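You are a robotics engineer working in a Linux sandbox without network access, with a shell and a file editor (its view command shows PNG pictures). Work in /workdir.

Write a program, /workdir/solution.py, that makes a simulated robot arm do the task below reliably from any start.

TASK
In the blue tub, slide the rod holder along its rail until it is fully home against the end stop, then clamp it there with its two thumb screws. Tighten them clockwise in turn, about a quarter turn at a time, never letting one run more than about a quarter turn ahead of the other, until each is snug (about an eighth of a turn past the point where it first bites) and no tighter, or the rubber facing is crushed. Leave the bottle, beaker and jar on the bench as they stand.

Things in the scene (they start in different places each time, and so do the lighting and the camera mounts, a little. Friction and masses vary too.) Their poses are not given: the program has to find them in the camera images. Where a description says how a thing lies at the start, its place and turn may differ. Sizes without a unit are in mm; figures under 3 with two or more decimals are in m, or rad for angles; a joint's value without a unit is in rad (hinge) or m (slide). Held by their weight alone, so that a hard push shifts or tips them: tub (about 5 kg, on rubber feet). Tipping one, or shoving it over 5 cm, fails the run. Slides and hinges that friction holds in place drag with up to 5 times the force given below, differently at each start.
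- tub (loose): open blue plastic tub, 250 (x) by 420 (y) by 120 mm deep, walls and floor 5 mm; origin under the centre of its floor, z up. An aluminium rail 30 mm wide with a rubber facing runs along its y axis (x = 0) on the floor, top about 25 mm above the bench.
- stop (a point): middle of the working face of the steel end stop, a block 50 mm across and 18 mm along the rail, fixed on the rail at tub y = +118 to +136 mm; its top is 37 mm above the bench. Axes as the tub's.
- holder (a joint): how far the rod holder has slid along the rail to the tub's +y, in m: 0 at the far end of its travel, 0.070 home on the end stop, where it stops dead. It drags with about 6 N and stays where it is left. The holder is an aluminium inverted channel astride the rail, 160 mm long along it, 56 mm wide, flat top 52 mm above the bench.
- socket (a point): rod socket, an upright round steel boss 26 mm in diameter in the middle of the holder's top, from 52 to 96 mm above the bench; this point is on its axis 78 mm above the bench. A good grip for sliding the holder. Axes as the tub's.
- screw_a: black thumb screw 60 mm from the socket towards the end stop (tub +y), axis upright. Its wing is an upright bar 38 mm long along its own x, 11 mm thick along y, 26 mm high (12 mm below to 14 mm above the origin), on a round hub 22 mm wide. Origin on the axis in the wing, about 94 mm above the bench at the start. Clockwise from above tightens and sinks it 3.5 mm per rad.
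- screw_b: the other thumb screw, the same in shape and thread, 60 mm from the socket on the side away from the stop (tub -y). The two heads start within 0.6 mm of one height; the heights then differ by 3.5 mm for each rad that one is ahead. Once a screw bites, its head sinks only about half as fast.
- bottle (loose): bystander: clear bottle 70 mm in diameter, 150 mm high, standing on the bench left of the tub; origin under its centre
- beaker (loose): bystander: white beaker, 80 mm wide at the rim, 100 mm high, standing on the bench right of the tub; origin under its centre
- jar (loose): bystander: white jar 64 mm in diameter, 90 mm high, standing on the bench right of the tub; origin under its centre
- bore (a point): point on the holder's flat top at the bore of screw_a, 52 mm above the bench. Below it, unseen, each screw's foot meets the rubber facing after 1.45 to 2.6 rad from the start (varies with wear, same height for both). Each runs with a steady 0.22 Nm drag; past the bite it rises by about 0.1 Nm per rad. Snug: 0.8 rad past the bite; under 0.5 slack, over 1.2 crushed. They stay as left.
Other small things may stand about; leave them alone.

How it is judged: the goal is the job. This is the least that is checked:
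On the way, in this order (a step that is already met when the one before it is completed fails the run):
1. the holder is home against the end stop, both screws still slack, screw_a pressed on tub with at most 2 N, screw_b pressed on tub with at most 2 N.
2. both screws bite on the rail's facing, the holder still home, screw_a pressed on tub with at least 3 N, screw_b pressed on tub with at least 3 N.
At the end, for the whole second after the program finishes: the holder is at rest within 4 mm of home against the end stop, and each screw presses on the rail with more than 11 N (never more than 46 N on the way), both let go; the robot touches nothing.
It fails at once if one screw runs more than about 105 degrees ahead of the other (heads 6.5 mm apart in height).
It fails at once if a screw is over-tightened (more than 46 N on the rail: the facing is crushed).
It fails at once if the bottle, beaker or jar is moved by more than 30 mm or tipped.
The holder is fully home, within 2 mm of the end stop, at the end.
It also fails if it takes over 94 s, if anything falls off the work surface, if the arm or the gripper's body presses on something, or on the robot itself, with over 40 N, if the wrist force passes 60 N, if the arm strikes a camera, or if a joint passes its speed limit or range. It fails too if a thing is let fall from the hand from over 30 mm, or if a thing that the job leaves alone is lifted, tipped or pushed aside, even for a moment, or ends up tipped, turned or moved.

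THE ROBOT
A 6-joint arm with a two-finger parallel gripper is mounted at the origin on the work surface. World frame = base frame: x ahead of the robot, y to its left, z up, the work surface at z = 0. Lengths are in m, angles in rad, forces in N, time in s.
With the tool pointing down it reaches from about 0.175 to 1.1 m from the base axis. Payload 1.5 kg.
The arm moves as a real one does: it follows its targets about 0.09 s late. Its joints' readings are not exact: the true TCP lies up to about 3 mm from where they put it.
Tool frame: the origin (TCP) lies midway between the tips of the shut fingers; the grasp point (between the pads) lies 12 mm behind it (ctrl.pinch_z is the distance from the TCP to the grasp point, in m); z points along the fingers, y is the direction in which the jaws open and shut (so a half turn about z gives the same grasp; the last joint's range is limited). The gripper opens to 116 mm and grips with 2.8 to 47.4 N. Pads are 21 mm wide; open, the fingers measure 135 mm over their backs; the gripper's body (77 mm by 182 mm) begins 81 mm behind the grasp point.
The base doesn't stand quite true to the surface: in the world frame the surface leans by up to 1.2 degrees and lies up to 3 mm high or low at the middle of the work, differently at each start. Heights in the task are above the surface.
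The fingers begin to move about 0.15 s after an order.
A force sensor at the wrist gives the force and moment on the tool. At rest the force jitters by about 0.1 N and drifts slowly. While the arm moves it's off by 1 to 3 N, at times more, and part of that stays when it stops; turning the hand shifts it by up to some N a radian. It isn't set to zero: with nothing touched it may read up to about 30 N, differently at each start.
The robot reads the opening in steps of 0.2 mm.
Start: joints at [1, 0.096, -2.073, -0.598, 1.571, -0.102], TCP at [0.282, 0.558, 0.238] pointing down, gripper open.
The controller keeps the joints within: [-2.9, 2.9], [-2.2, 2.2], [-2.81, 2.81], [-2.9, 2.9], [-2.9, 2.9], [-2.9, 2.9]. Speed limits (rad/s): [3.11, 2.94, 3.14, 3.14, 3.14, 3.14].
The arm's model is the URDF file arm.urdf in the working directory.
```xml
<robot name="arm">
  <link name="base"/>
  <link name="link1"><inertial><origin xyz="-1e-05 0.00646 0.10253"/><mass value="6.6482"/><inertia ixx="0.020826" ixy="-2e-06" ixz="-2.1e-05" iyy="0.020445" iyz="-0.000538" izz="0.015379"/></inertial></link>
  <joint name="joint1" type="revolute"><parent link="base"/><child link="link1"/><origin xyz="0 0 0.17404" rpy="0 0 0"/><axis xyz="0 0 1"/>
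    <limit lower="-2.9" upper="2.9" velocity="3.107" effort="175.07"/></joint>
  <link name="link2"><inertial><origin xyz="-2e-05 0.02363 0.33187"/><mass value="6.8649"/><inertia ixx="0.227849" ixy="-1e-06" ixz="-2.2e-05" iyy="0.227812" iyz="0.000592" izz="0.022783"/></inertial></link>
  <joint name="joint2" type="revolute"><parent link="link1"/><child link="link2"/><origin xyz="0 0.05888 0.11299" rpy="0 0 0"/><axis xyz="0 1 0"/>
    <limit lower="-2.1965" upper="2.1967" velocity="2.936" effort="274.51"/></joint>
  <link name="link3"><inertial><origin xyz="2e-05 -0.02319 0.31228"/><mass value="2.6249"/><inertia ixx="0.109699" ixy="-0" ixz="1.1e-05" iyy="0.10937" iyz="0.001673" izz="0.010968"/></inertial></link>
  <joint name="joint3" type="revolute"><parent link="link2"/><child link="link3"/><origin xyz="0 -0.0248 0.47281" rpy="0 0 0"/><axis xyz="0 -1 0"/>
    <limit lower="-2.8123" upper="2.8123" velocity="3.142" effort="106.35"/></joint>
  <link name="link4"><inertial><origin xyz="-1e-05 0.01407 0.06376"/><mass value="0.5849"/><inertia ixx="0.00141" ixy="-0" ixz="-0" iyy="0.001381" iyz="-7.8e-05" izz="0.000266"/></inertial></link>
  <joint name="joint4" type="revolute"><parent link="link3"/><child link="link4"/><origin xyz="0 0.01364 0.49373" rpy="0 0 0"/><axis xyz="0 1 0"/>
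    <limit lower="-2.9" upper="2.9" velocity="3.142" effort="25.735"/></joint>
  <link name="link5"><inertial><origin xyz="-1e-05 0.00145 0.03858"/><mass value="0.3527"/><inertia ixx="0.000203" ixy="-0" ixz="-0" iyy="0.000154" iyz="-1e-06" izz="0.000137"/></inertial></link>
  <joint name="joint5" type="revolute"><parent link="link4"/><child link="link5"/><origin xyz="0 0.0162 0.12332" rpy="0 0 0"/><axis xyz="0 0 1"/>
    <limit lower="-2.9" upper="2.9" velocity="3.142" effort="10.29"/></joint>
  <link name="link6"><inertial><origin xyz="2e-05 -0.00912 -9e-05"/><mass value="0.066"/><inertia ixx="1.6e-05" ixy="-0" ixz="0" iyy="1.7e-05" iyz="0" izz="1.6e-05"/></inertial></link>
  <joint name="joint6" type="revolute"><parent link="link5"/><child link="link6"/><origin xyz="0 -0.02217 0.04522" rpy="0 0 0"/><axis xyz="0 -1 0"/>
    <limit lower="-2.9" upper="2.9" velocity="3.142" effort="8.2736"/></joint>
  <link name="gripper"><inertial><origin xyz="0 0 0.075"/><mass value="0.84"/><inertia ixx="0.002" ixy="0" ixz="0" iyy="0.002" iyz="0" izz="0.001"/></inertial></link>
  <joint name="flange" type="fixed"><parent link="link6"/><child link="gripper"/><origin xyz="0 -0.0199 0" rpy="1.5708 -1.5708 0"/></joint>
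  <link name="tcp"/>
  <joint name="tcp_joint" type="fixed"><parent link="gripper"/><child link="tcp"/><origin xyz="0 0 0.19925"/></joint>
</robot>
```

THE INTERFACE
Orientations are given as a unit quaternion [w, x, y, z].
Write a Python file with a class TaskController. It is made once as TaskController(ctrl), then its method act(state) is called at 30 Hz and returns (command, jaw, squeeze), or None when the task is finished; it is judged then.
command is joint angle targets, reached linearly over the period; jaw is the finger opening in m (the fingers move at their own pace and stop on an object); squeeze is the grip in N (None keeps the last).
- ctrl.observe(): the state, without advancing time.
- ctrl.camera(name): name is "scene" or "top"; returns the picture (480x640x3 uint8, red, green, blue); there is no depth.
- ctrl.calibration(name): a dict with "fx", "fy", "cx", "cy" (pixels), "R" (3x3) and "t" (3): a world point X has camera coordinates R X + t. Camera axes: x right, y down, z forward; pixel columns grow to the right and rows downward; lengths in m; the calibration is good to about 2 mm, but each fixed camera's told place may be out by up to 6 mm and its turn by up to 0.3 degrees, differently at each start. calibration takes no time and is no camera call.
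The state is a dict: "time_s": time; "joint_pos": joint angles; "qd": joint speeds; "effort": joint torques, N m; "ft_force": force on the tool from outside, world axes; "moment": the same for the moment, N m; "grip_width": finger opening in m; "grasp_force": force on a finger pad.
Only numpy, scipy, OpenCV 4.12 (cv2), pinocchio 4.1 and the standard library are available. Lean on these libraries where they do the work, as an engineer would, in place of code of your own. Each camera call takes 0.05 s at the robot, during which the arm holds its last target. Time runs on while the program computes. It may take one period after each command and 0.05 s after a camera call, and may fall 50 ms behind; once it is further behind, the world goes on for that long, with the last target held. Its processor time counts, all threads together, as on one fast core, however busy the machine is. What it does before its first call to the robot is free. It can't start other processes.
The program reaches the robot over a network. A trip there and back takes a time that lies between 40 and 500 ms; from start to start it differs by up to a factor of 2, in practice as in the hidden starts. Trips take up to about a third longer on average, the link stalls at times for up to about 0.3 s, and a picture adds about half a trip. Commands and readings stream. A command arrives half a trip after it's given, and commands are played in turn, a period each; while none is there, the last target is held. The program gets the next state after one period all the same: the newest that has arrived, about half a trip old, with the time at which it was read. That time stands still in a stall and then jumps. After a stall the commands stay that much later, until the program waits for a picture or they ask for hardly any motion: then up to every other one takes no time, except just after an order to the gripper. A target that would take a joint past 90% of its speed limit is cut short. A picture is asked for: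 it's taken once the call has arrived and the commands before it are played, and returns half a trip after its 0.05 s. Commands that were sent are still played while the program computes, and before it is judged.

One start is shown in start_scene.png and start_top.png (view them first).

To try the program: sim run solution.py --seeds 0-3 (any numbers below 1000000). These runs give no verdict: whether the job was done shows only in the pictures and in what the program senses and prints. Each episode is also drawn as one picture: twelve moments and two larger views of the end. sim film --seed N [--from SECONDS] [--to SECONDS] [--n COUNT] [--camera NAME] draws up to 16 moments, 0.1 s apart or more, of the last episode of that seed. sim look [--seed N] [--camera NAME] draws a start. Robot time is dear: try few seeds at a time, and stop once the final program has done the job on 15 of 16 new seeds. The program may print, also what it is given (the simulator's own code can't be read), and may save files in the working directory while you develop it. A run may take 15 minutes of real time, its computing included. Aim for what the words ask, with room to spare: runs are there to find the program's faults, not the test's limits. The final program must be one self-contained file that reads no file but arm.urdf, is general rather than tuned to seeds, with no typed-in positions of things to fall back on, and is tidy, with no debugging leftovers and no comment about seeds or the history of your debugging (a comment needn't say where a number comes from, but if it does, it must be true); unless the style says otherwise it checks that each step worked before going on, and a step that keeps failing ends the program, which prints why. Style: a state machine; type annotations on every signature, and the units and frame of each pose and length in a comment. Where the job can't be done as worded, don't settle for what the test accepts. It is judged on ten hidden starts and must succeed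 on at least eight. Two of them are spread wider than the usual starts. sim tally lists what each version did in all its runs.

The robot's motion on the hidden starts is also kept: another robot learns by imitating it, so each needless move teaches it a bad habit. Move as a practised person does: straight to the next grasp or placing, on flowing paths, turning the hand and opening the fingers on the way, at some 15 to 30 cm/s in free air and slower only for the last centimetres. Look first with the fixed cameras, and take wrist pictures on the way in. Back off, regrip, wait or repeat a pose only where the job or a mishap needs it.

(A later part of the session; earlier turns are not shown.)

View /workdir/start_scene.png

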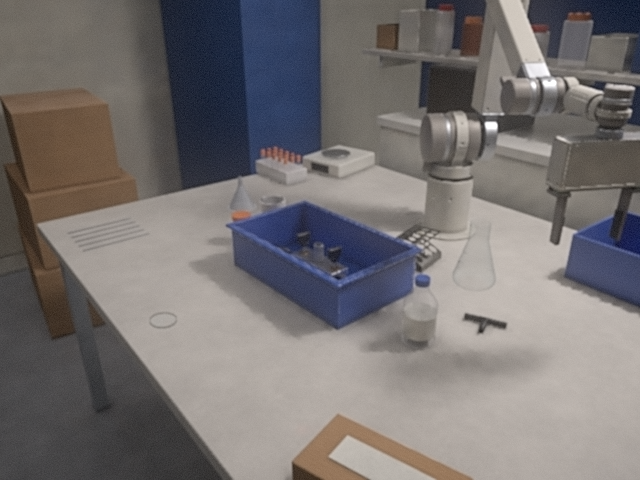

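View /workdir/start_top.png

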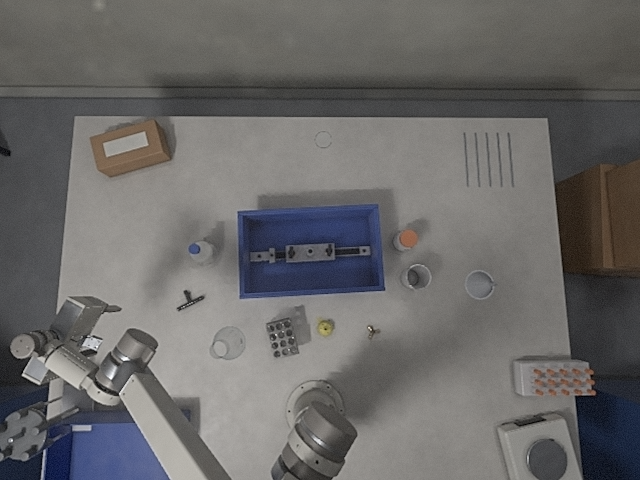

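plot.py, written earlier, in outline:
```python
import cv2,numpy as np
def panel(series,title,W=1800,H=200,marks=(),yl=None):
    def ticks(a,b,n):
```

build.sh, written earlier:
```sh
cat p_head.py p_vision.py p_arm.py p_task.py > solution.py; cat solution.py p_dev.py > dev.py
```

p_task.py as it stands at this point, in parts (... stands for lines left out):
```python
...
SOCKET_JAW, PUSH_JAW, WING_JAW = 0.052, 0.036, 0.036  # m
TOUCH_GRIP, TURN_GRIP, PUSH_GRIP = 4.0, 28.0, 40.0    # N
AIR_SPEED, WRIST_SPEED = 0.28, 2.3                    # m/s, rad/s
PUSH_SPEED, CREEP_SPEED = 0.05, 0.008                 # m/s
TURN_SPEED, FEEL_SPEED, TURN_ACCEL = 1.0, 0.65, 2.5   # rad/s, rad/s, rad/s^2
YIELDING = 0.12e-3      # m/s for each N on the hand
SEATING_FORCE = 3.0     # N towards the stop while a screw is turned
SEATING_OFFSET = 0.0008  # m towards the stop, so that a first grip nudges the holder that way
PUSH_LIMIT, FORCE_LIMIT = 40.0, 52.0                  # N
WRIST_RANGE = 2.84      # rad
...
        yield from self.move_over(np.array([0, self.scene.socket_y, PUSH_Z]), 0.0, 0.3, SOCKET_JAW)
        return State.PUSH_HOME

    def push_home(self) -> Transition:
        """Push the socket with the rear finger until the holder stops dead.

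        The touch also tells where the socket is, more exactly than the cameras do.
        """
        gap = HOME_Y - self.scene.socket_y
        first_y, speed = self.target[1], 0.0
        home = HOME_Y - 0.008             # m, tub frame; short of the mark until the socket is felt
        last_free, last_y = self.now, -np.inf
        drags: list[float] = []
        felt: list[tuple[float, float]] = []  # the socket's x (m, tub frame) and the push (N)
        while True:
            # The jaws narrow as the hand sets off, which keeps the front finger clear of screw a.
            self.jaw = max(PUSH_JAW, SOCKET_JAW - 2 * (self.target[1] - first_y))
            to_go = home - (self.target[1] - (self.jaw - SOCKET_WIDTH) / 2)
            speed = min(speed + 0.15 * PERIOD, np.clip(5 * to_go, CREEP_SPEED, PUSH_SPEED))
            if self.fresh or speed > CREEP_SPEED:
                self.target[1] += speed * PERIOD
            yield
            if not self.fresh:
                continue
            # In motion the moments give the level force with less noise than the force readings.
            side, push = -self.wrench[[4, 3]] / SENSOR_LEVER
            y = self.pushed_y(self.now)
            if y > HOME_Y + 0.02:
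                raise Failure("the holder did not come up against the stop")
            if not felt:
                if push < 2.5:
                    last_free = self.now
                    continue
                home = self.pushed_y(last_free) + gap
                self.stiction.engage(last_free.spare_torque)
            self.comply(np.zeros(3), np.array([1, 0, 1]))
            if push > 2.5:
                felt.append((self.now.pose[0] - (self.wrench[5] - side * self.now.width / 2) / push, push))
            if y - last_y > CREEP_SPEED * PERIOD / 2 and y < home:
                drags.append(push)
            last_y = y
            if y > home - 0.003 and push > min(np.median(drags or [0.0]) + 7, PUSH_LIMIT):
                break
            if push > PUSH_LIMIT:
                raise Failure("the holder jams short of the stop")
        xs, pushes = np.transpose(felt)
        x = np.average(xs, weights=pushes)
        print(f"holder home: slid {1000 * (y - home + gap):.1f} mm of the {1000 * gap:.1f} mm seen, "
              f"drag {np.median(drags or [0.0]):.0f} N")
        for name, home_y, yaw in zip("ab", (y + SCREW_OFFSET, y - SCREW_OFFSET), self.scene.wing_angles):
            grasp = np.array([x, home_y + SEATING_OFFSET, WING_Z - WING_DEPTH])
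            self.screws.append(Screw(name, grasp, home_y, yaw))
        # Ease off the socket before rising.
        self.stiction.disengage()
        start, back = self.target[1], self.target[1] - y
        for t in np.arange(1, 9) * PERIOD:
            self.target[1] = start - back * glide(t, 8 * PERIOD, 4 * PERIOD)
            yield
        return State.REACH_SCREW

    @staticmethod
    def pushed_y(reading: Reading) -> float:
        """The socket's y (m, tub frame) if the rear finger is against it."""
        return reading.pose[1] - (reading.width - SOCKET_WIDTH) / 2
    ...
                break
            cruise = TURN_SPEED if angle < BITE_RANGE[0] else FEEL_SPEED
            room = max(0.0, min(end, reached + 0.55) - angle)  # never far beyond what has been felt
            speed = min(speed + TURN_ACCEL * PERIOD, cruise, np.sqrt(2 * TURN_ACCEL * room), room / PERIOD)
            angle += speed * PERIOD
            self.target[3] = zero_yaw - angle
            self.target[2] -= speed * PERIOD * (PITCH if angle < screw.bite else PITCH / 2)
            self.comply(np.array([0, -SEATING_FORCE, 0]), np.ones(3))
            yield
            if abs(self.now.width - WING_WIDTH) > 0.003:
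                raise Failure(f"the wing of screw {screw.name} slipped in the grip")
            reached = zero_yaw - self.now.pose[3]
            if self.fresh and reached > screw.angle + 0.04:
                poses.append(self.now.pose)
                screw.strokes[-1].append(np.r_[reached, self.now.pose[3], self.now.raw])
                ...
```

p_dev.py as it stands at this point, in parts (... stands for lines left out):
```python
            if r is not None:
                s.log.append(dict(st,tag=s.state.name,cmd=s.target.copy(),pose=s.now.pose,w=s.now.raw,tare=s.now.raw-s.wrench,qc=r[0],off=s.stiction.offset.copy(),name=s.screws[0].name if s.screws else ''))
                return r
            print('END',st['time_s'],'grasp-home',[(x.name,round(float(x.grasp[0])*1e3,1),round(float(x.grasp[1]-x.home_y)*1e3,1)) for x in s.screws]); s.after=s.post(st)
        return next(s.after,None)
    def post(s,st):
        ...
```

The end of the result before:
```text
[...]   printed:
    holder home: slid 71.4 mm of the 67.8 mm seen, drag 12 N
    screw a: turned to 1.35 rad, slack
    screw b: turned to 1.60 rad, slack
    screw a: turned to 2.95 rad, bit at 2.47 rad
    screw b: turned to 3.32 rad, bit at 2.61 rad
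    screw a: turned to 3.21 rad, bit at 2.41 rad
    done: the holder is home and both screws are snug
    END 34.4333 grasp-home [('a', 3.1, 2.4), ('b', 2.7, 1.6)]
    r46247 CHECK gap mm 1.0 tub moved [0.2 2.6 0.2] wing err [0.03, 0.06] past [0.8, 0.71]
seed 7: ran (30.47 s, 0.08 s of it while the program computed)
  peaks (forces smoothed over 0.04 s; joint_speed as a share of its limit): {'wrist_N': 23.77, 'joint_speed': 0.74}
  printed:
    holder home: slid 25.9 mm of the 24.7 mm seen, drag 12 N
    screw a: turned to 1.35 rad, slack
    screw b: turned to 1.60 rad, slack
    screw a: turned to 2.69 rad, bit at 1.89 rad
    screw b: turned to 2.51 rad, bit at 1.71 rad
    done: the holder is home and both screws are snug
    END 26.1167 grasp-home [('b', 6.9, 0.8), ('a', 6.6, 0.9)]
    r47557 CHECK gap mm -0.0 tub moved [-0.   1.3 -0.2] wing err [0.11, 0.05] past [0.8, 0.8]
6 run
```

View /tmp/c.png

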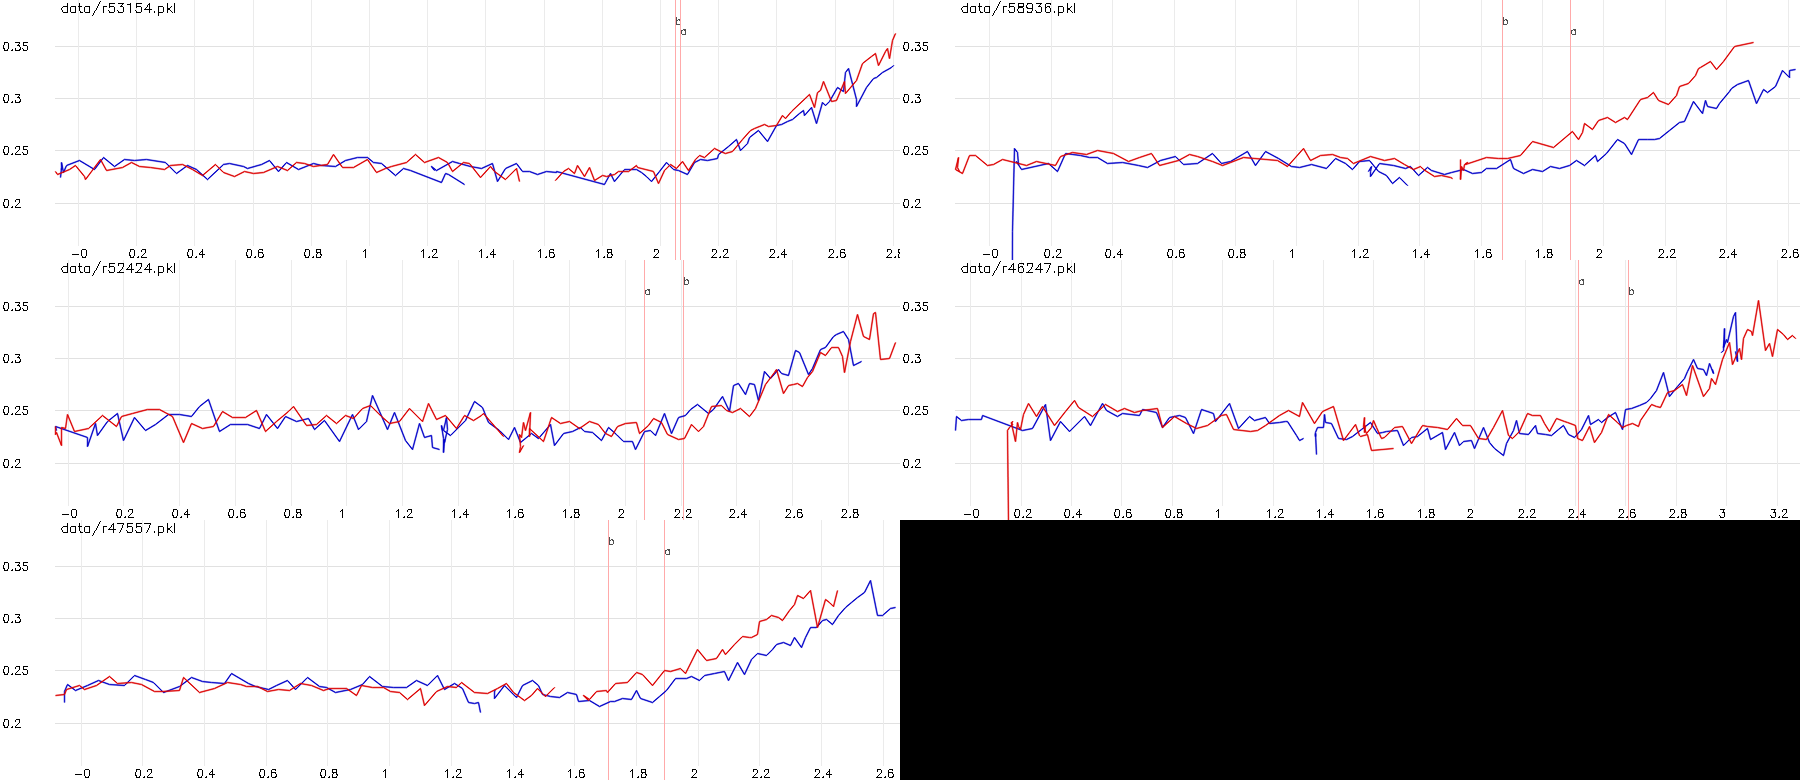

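```bash
cd /workdir; cat > /tmp/p.py <<'E'
import sys; sys.path.insert(0,'/workdir')
import pickle,numpy as np,cv2,glob,os
from plot import *
fs=sorted(glob.glob('data/r*.pkl'),key=os.path.getmtime)[-int(sys.argv[1]):]; P=[]
for f in fs:
    A=pickle.load(open(f,'rb'))['log']; i=[k for k,l in enumerate(A) if l['tag']=='PUSH_HOME']; L=A[i[0]:i[-1]+8]; g=lambda k:np.array([l[k] for l in L]); t=g('time_s'); w=g('w')-g('tare')
    y=(g('pose')[:,1]-(g('grip_width')-.026)/2)*1e3; yc=(g('cmd')[:,1]-(g('grip_width')-.026)/2)*1e3
    P.append(np.hstack([panel([(t,-w[:,3]/.208),(t,-w[:,4]/.208),(t,w[:,2])],f+' push, side, Fz',W=620,H=200,yl=(-12,28)),panel([(t,y),(t,yc)],'y, cmd',W=620,H=200),panel([(y,-w[:,3]/.208)],'push vs y',W=620,H=200,yl=(-2,28))]))
cv2.imwrite('/tmp/a.png',np.vstack(P))
E
python /tmp/p.py 8; python /tmp/t.py 2 >/dev/null; python -c "
import plot; plot.timeplot('data/r46247.pkl','/tmp/b.png',2.5); plot.timeplot('data/r58936.pkl','/tmp/c.png',2.5)"
```

View /tmp/a.png

View /tmp/b.png

View /tmp/c.png

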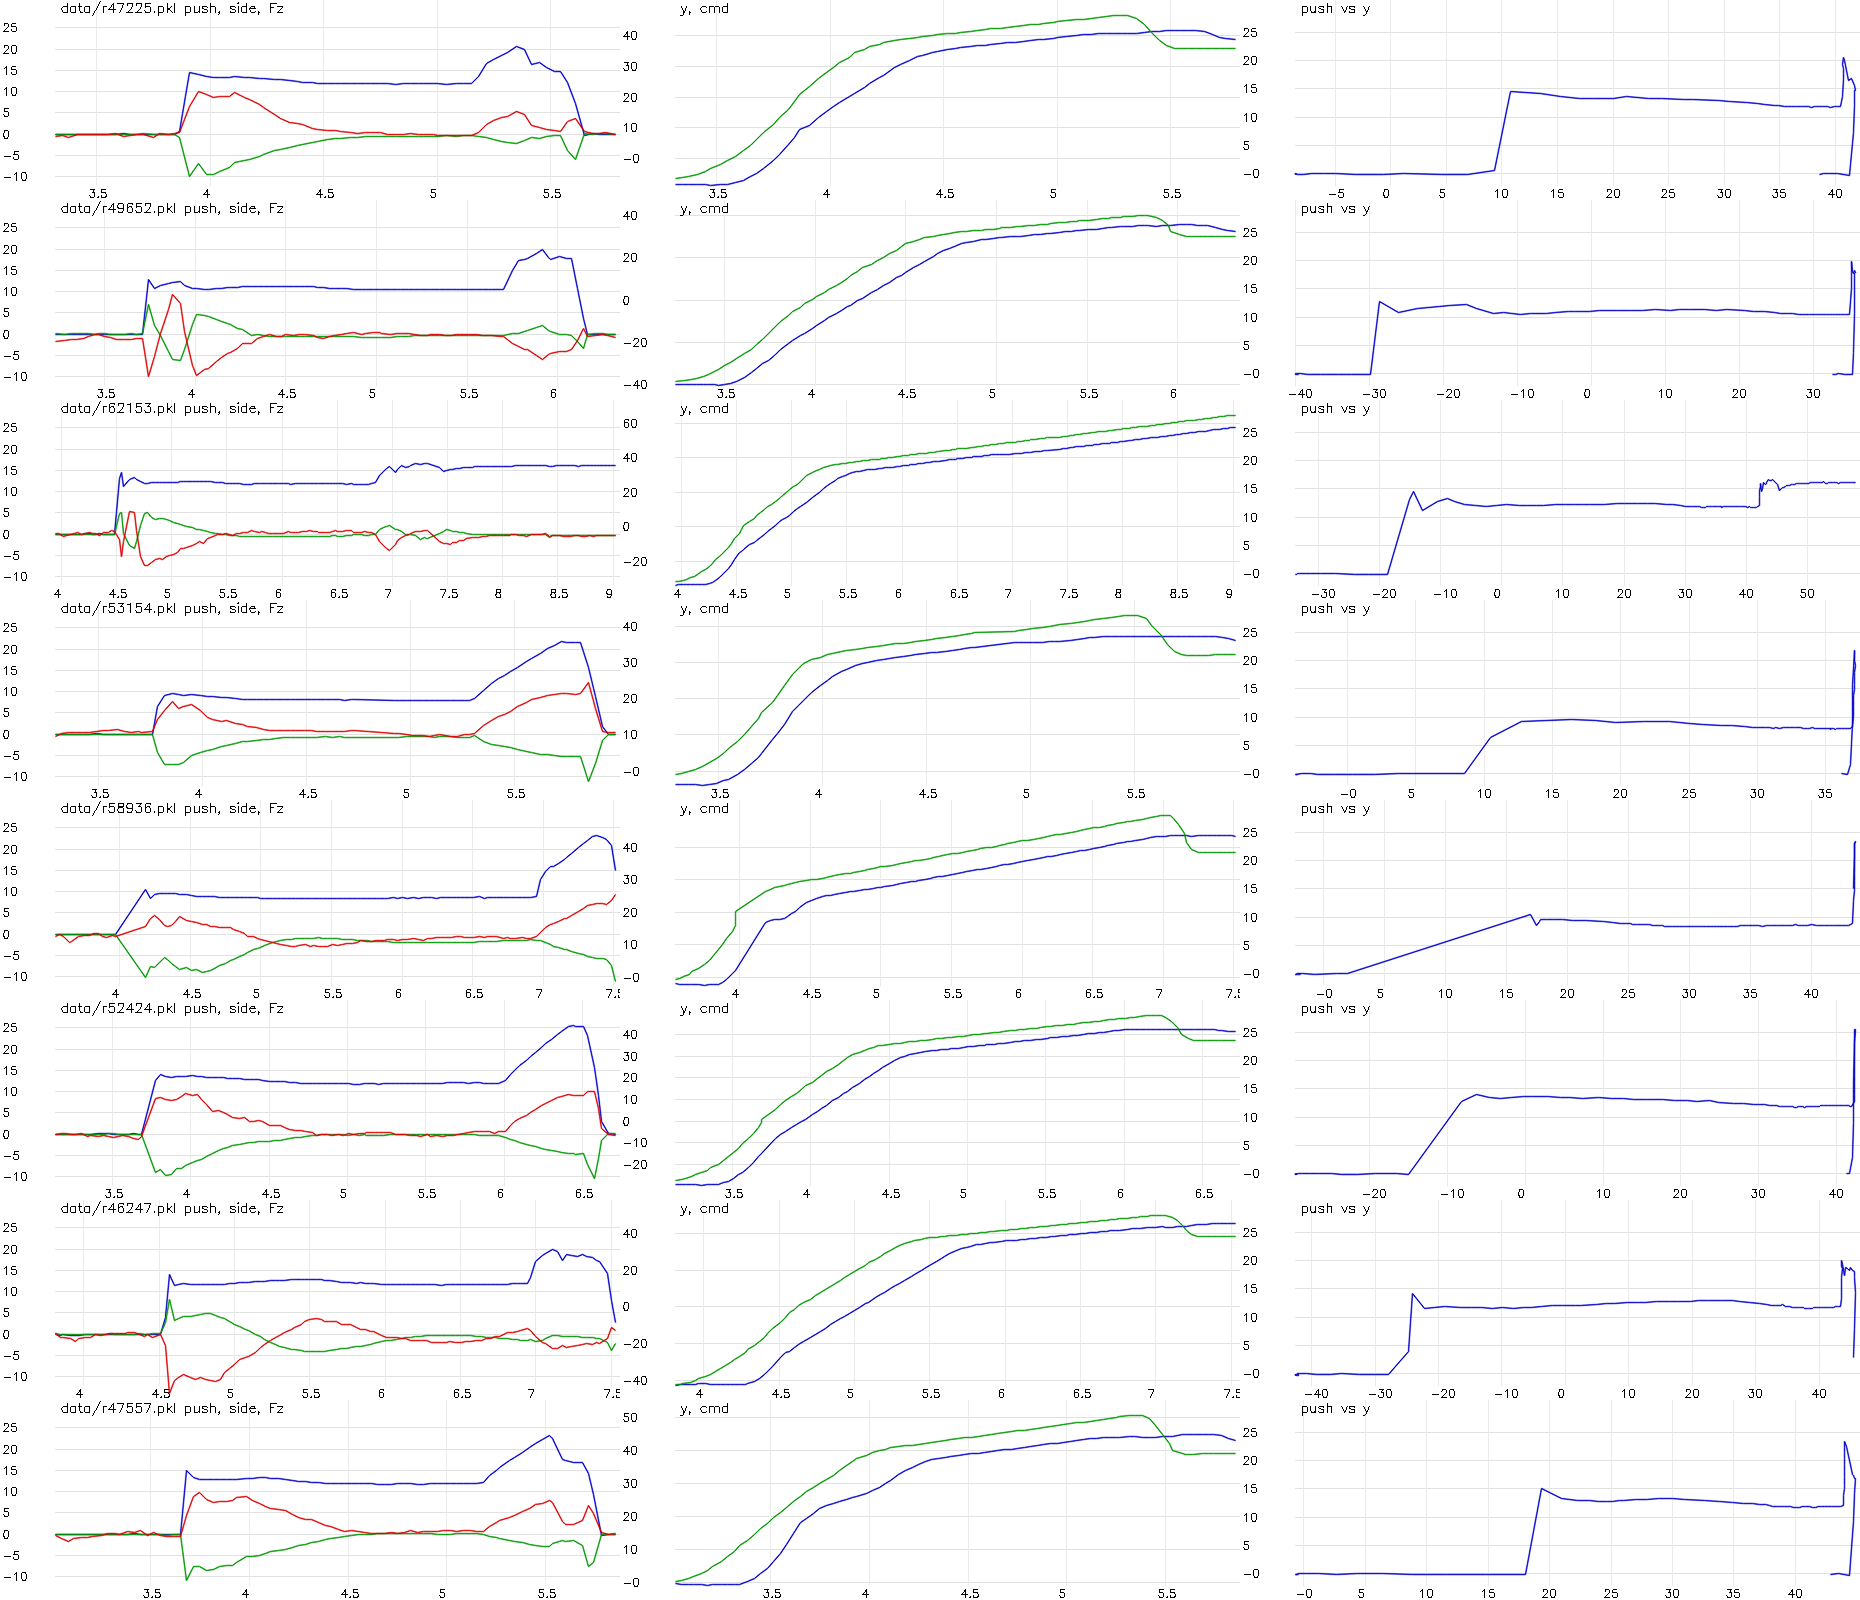

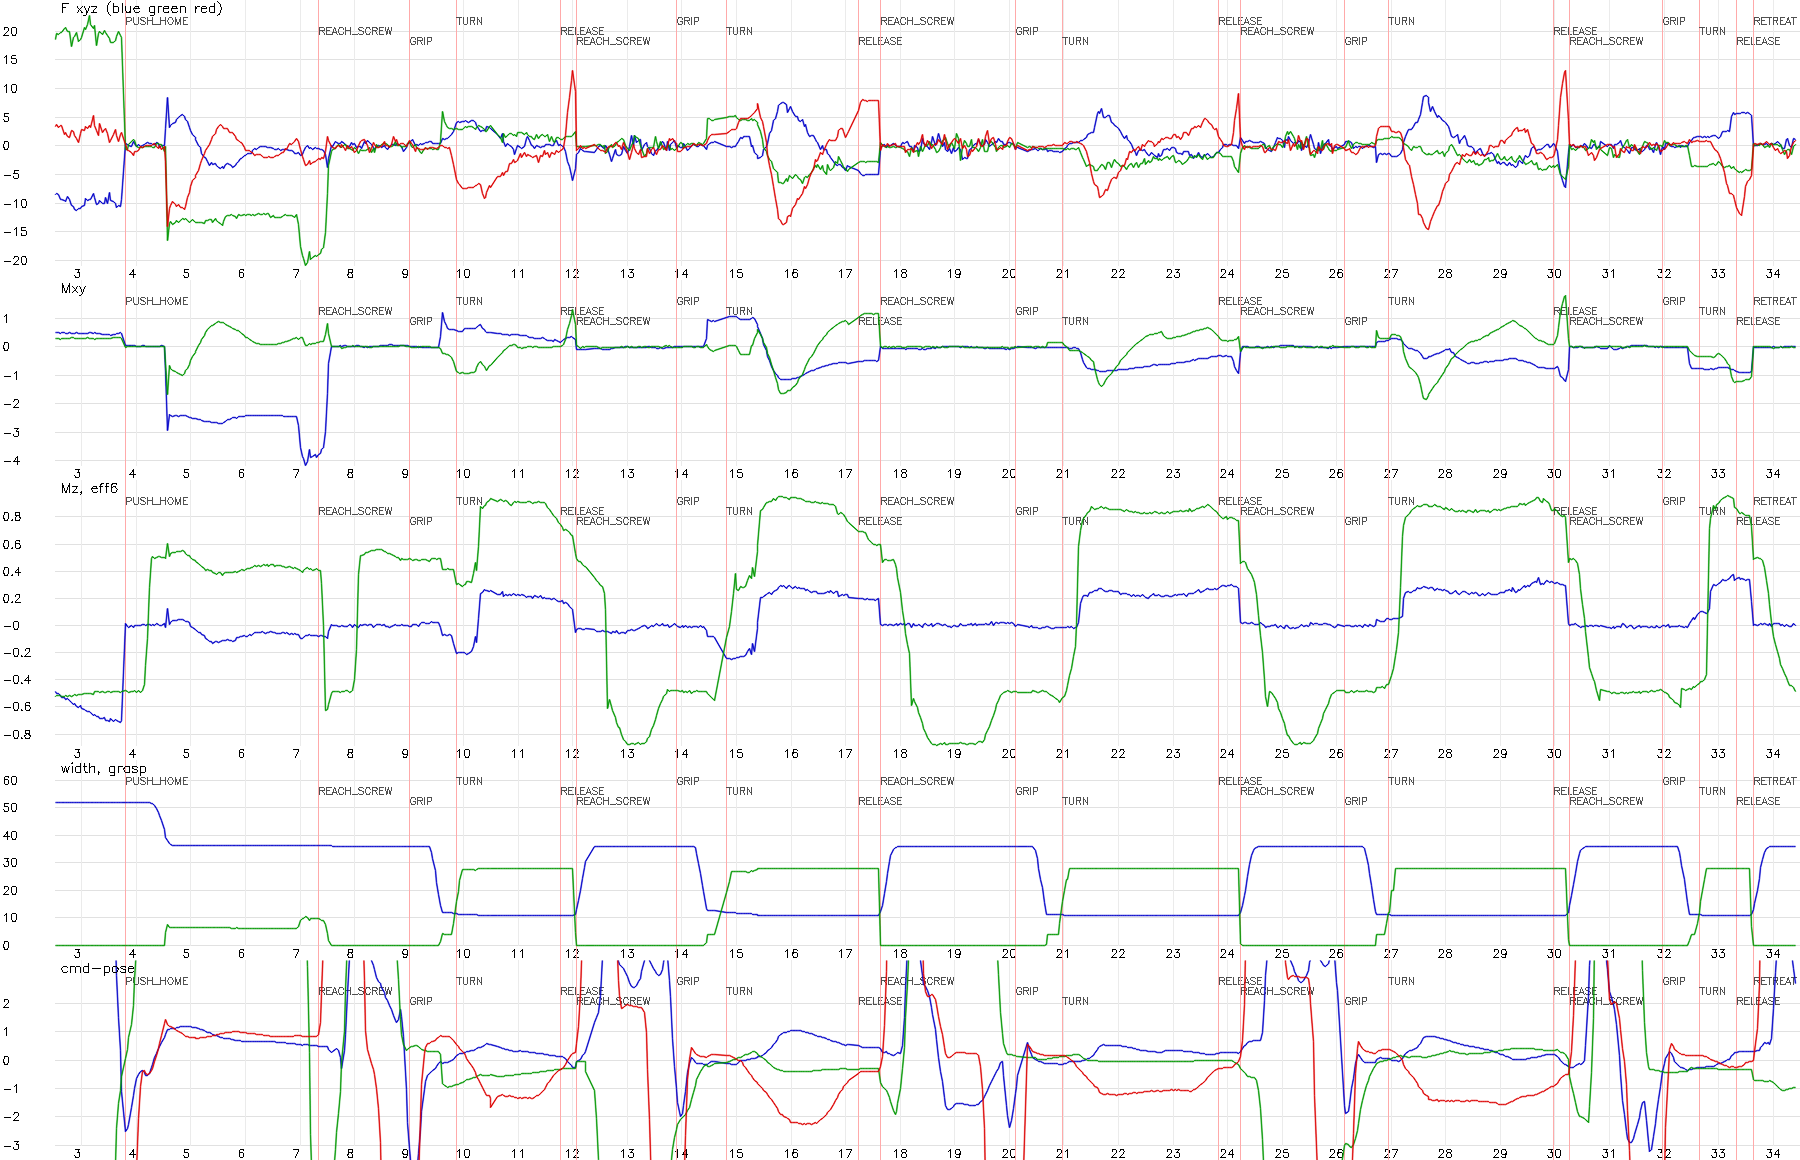

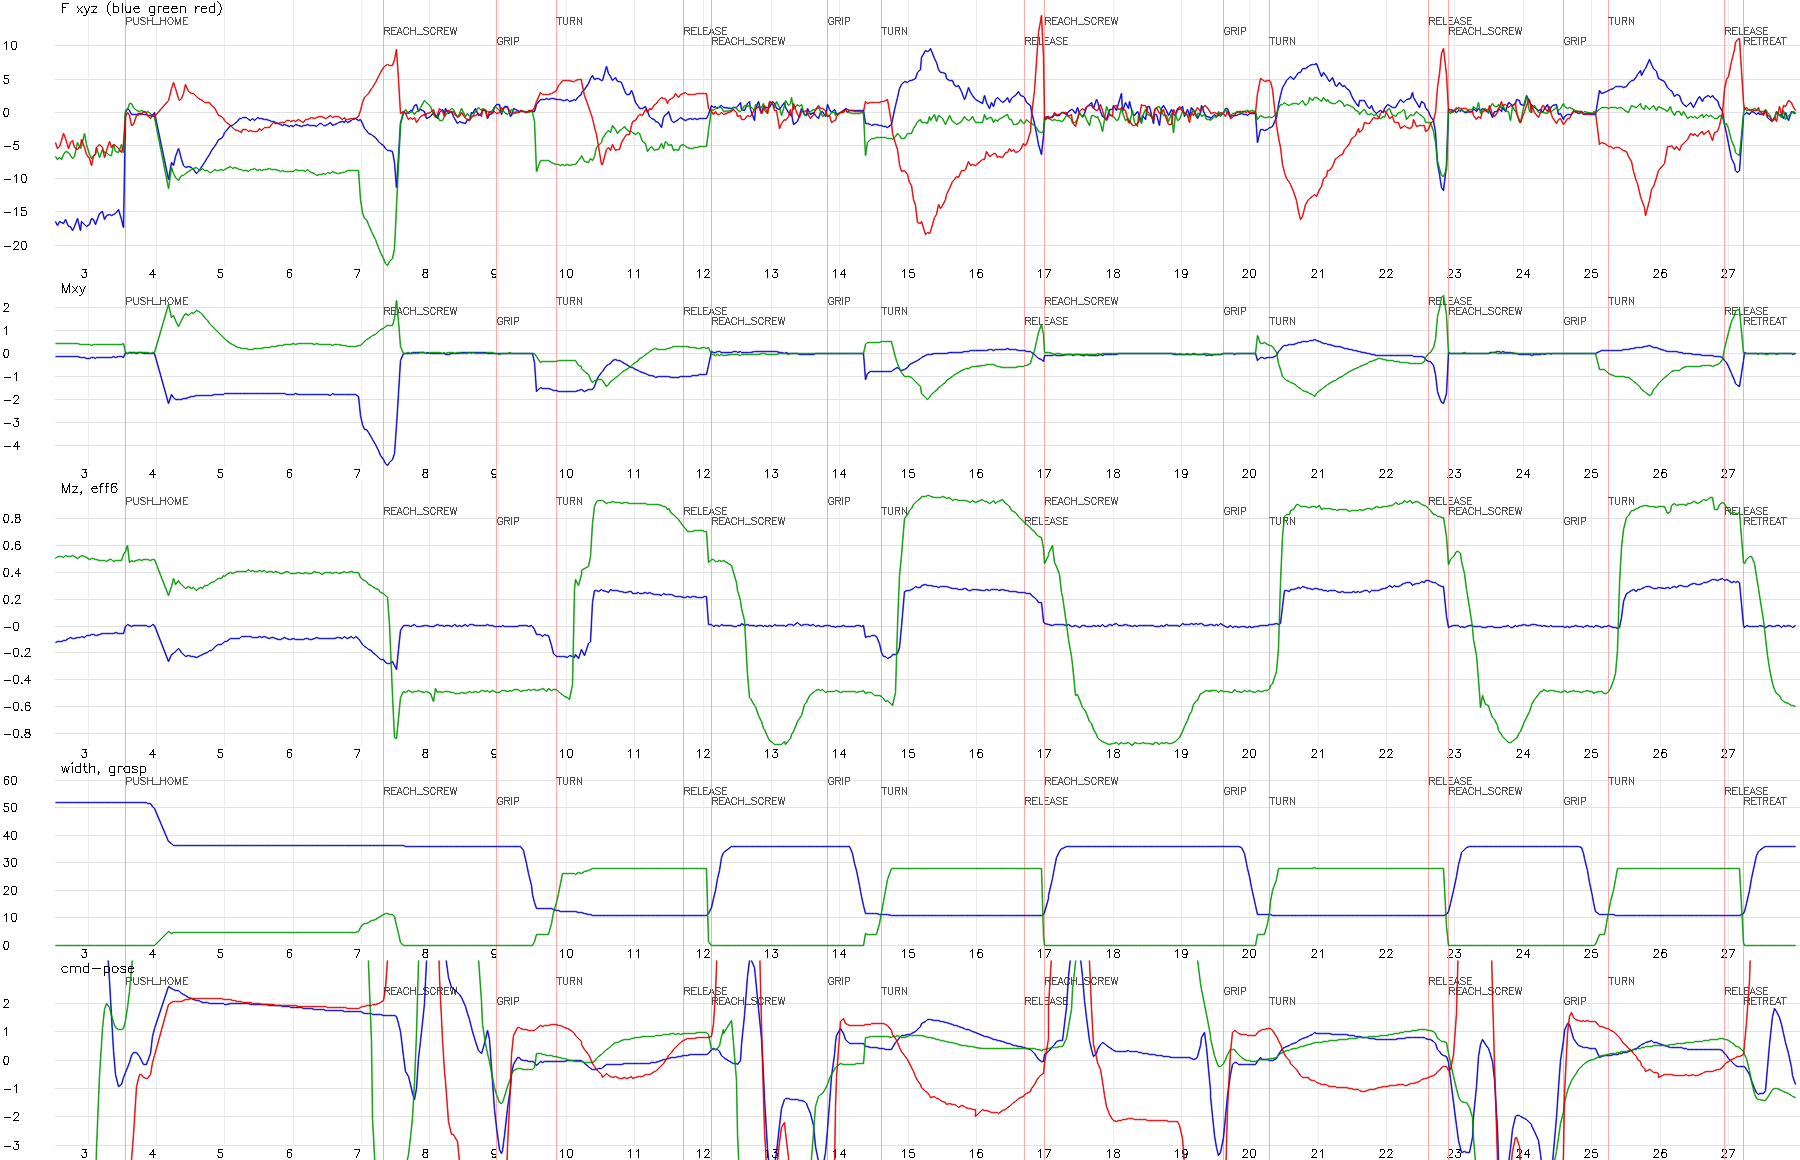

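```bash
cd /workdir; python - <<'E'
def sub(f,*pairs):
    s=open(f).read()
    for a,b in pairs:
        assert s.count(a)==1,a
        s=s.replace(a,b)
    open(f,'w').write(s)
s=open('p_task.py').read()
a=s.index('    def push_home('); b=s.index('    @staticmethod\n    def pushed_y')
s=s[:a]+'''    def push_home(self) -> Transition:
        """Push the socket with the rear finger until the force steps up at the stop.

        The tub slips at not much more than the holder's drag, so a small step has to do.
        The touch also tells where the socket is, more exactly than the cameras do.
        """
        gap = HOME_Y - self.scene.socket_y
        first_y, speed = self.target[1], 0.0
        # Bounds on the socket's y at home (m, tub frame); the first touch narrows them.
        earliest, latest = HOME_Y - 0.008, HOME_Y + 0.012
        last_free = self.now
        pushes: list[float] = []  # N
        xs: list[float] = []      # the socket's x as felt, m, tub frame
        while True:
            # The jaws narrow as the hand sets off, which keeps the front finger clear of screw a.
            self.jaw = max(PUSH_JAW, SOCKET_JAW - 2 * (self.target[1] - first_y))
            to_go = earliest + WRIST_FLEX - (self.target[1] - (self.jaw - SOCKET_WIDTH) / 2)
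            speed = min(speed + 0.15 * PERIOD, np.clip(5 * to_go, CREEP_SPEED, PUSH_SPEED))
            if self.fresh or speed > CREEP_SPEED:
                self.target[1] += speed * PERIOD
            yield
            if not self.fresh:
                continue
            # In motion the moments give the level force with less noise than the force readings.
            side, push = -self.wrench[[4, 3]] / SENSOR_LEVER
            y = self.pushed_y(self.now)
            if y > latest + 0.008:
                raise Failure("the holder did not come up against the stop")
            if push > PUSH_LIMIT:
                raise Failure("the holder jams on the rail")
            if push < 2.5:
                last_free = self.now
                continue
            if not pushes:
                earliest, latest = self.pushed_y(last_free) + gap, y + gap
                self.stiction.engage(last_free.spare_torque)
            self.comply(np.zeros(3), np.array([1, 0, 1]))
            pushes.append(push)
            xs.append(self.now.pose[0] - (self.wrench[5] - side * self.now.width / 2) / push)
            drag = np.percentile(pushes, 25)
            if y > earliest - 0.0015 and push > drag + (STOP_STEP if y < latest + 0.003 else STOP_STEP / 4):
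                break
        # Ease off the socket before rising.
        start, back = self.target[1], self.target[1] - self.now.pose[1] + 0.002
        for t in np.arange(1, 9) * PERIOD:
            self.target[1] = start - back * glide(t, 8 * PERIOD, 4 * PERIOD)
            yield
            y = max(y, self.pushed_y(self.now))
        self.stiction.disengage()
        print(f"holder home after {1000 * gap:.0f} mm against a drag of {drag:.0f} N")
        for name, home_y, yaw in zip("ab", (y + SCREW_OFFSET, y - SCREW_OFFSET), self.scene.wing_angles):
            grasp = np.array([np.median(xs), home_y + SEATING_OFFSET, WING_Z - WING_DEPTH])
            self.screws.append(Screw(name, grasp, home_y, yaw))
        return State.REACH_SCREW

'''+s[b:]
open('p_task.py','w').write(s)
sub('p_task.py',
("0.05, 0.008   ","0.05, 0.006   "),
("SEATING_OFFSET = 0.0008  #","SEATING_OFFSET = 0.0005  #"),
("YIELDING = ","STOP_STEP = 2.2         # N over the holder's drag\nWRIST_FLEX = 0.0015     # m by which the hand trails its target under that drag, at the least\nSINK_LEAD = 0.15        # s; the shoulder answers later than the wrist\nYIELDING = "),
("""            speed = min(speed + TURN_ACCEL * PERIOD, cruise, np.sqrt(2 * TURN_ACCEL * room), room / PERIOD)
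""","""            before = speed
            speed = min(speed + TURN_ACCEL * PERIOD, cruise, np.sqrt(2 * TURN_ACCEL * room), room / PERIOD)
"""),
("self.target[2] -= speed * PERIOD * (PITCH if angle < screw.bite else PITCH / 2)",
 "pitch = PITCH if angle < screw.bite else PITCH / 2\n            self.target[2] -= pitch * (speed * PERIOD + SINK_LEAD * (speed - before))"),
("if self.fresh and reached > screw.angle + 0.04:","if self.fresh and reached > screw.angle + 0.04 and self.wrench[5] > 0.1:  # once the wing follows"),
)
sub('p_dev.py',("            print('END',","""            W=np.array([l['w']-l['tare'] for l in s.log if l['tag'] in('TURN','RELEASE','GRIP')] or [np.zeros(6)]); W2=np.array([l['w']-l['tare'] for l in s.log if l['tag'] in('TURN','RELEASE') and l['time_s']>14] or [np.zeros(6)])
            print('Fz',W[:,2].min().round(),W[:,2].max().round(),'Fy back',(W[:,3].max()/.208).round(1),'rail peak',((W2[:,5]+.0035*W2[:,2]).max()/.0035-.225/.0035).round())
            print('END',"""))
E
sh build.sh; sim run dev.py --seeds 3,4,6,8 | grep -v drawn; python /tmp/p.py 4;  python -c "
import plot; plot.timeplot('data/r58936.pkl','/tmp/c.png',2.5)"
```

View /tmp/a.png

View /tmp/c.png

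```text
seed 3: ran (33.17 s, 0.15 s of it while the program computed)
  peaks (forces smoothed over 0.04 s; joint_speed as a share of its limit): {'wrist_N': 17.12, 'joint_speed': 0.73}
  printed:
    holder home after 57 mm against a drag of 12 N
    screw a: turned to 1.35 rad, slack
    screw b: turned to 1.60 rad, slack
    screw a: turned to 2.86 rad, bit at 2.01 rad
    screw b: turned to 2.84 rad, bit at 2.01 rad
    done: the holder is home and both screws are snug
    Fz -15.0 11.0 Fy back 3.0 rail peak 35.0
    END 28.725 grasp-home [('b', 3.0, 0.0), ('a', 3.4, 0.2)]
    r62153 CHECK gap mm -0.0 tub moved [-0.1  0.3 -0. ] wing err [-0.02, -0.01] past [0.83, 0.85]
seed 4: ran (33.19 s, 0.12 s of it while the program computed)
  peaks (forces smoothed over 0.04 s; joint_speed as a share of its limit): {'wrist_N': 19.31, 'joint_speed': 0.73}
  printed:
    holder home after 26 mm against a drag of 8 N
    screw a: turned to 1.35 rad, slack
    screw b: turned to 1.60 rad, slack
    screw a: turned to 2.69 rad, bit at 1.89 rad
    screw b: turned to 2.57 rad, bit at 1.77 rad
    done: the holder is home and both screws are snug
    Fz -14.0 14.0 Fy back 2.9 rail peak 49.0
    END 28.675 grasp-home [('b', 4.7, 0.0), ('a', 4.2, 0.0)]
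    r58936 CHECK gap mm -0.0 tub moved [ 0.1 -0.1  0. ] wing err [0.0, -0.03] past [0.8, 0.8]
seed 6: ran (38.41 s, 0.12 s of it while the program computed)
  peaks (forces smoothed over 0.04 s; joint_speed as a share of its limit): {'wrist_N': 20.79, 'joint_speed': 0.73}
  printed:
    holder home after 68 mm against a drag of 12 N
    screw a: turned to 1.35 rad, slack
    screw b: turned to 1.60 rad, slack
    screw a: turned to 2.95 rad, bit at 2.41 rad
    screw b: turned to 3.32 rad, bit at 2.59 rad
    screw a: turned to 3.11 rad, bit at 2.27 rad
    done: the holder is home and both screws are snug
    Fz -9.0 14.0 Fy back 1.6 rail peak 42.0
    END 33.9333 grasp-home [('a', 3.7, 0.7), ('b', 3.1, 0.1)]
    r46247 CHECK gap mm 1.25 tub moved [0.2 1.1 0.1] wing err [0.04, 0.09] past [0.84, 0.73]
seed 8: ran (33.54 s, 0.12 s of it while the program computed)
  peaks (forces smoothed over 0.04 s; joint_speed as a share of its limit): {'wrist_N': 20.97, 'joint_speed': 0.73}
  printed:
    holder home after 58 mm against a drag of 12 N
    screw a: turned to 1.35 rad, slack
    screw b: turned to 1.60 rad, slack
    screw a: turned to 2.93 rad, bit at 2.07 rad
    screw b: turned to 2.85 rad, bit at 1.99 rad
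    done: the holder is home and both screws are snug
    Fz -8.0 7.0 Fy back 5.3 rail peak 36.0
    END 29.1417 grasp-home [('b', 2.1, 0.3), ('a', 1.7, 0.7)]
    r45037 CHECK gap mm 0.25 tub moved [-0.1  0.6 -0. ] wing err [0.06, 0.04] past [0.86, 0.86]
4 run
```

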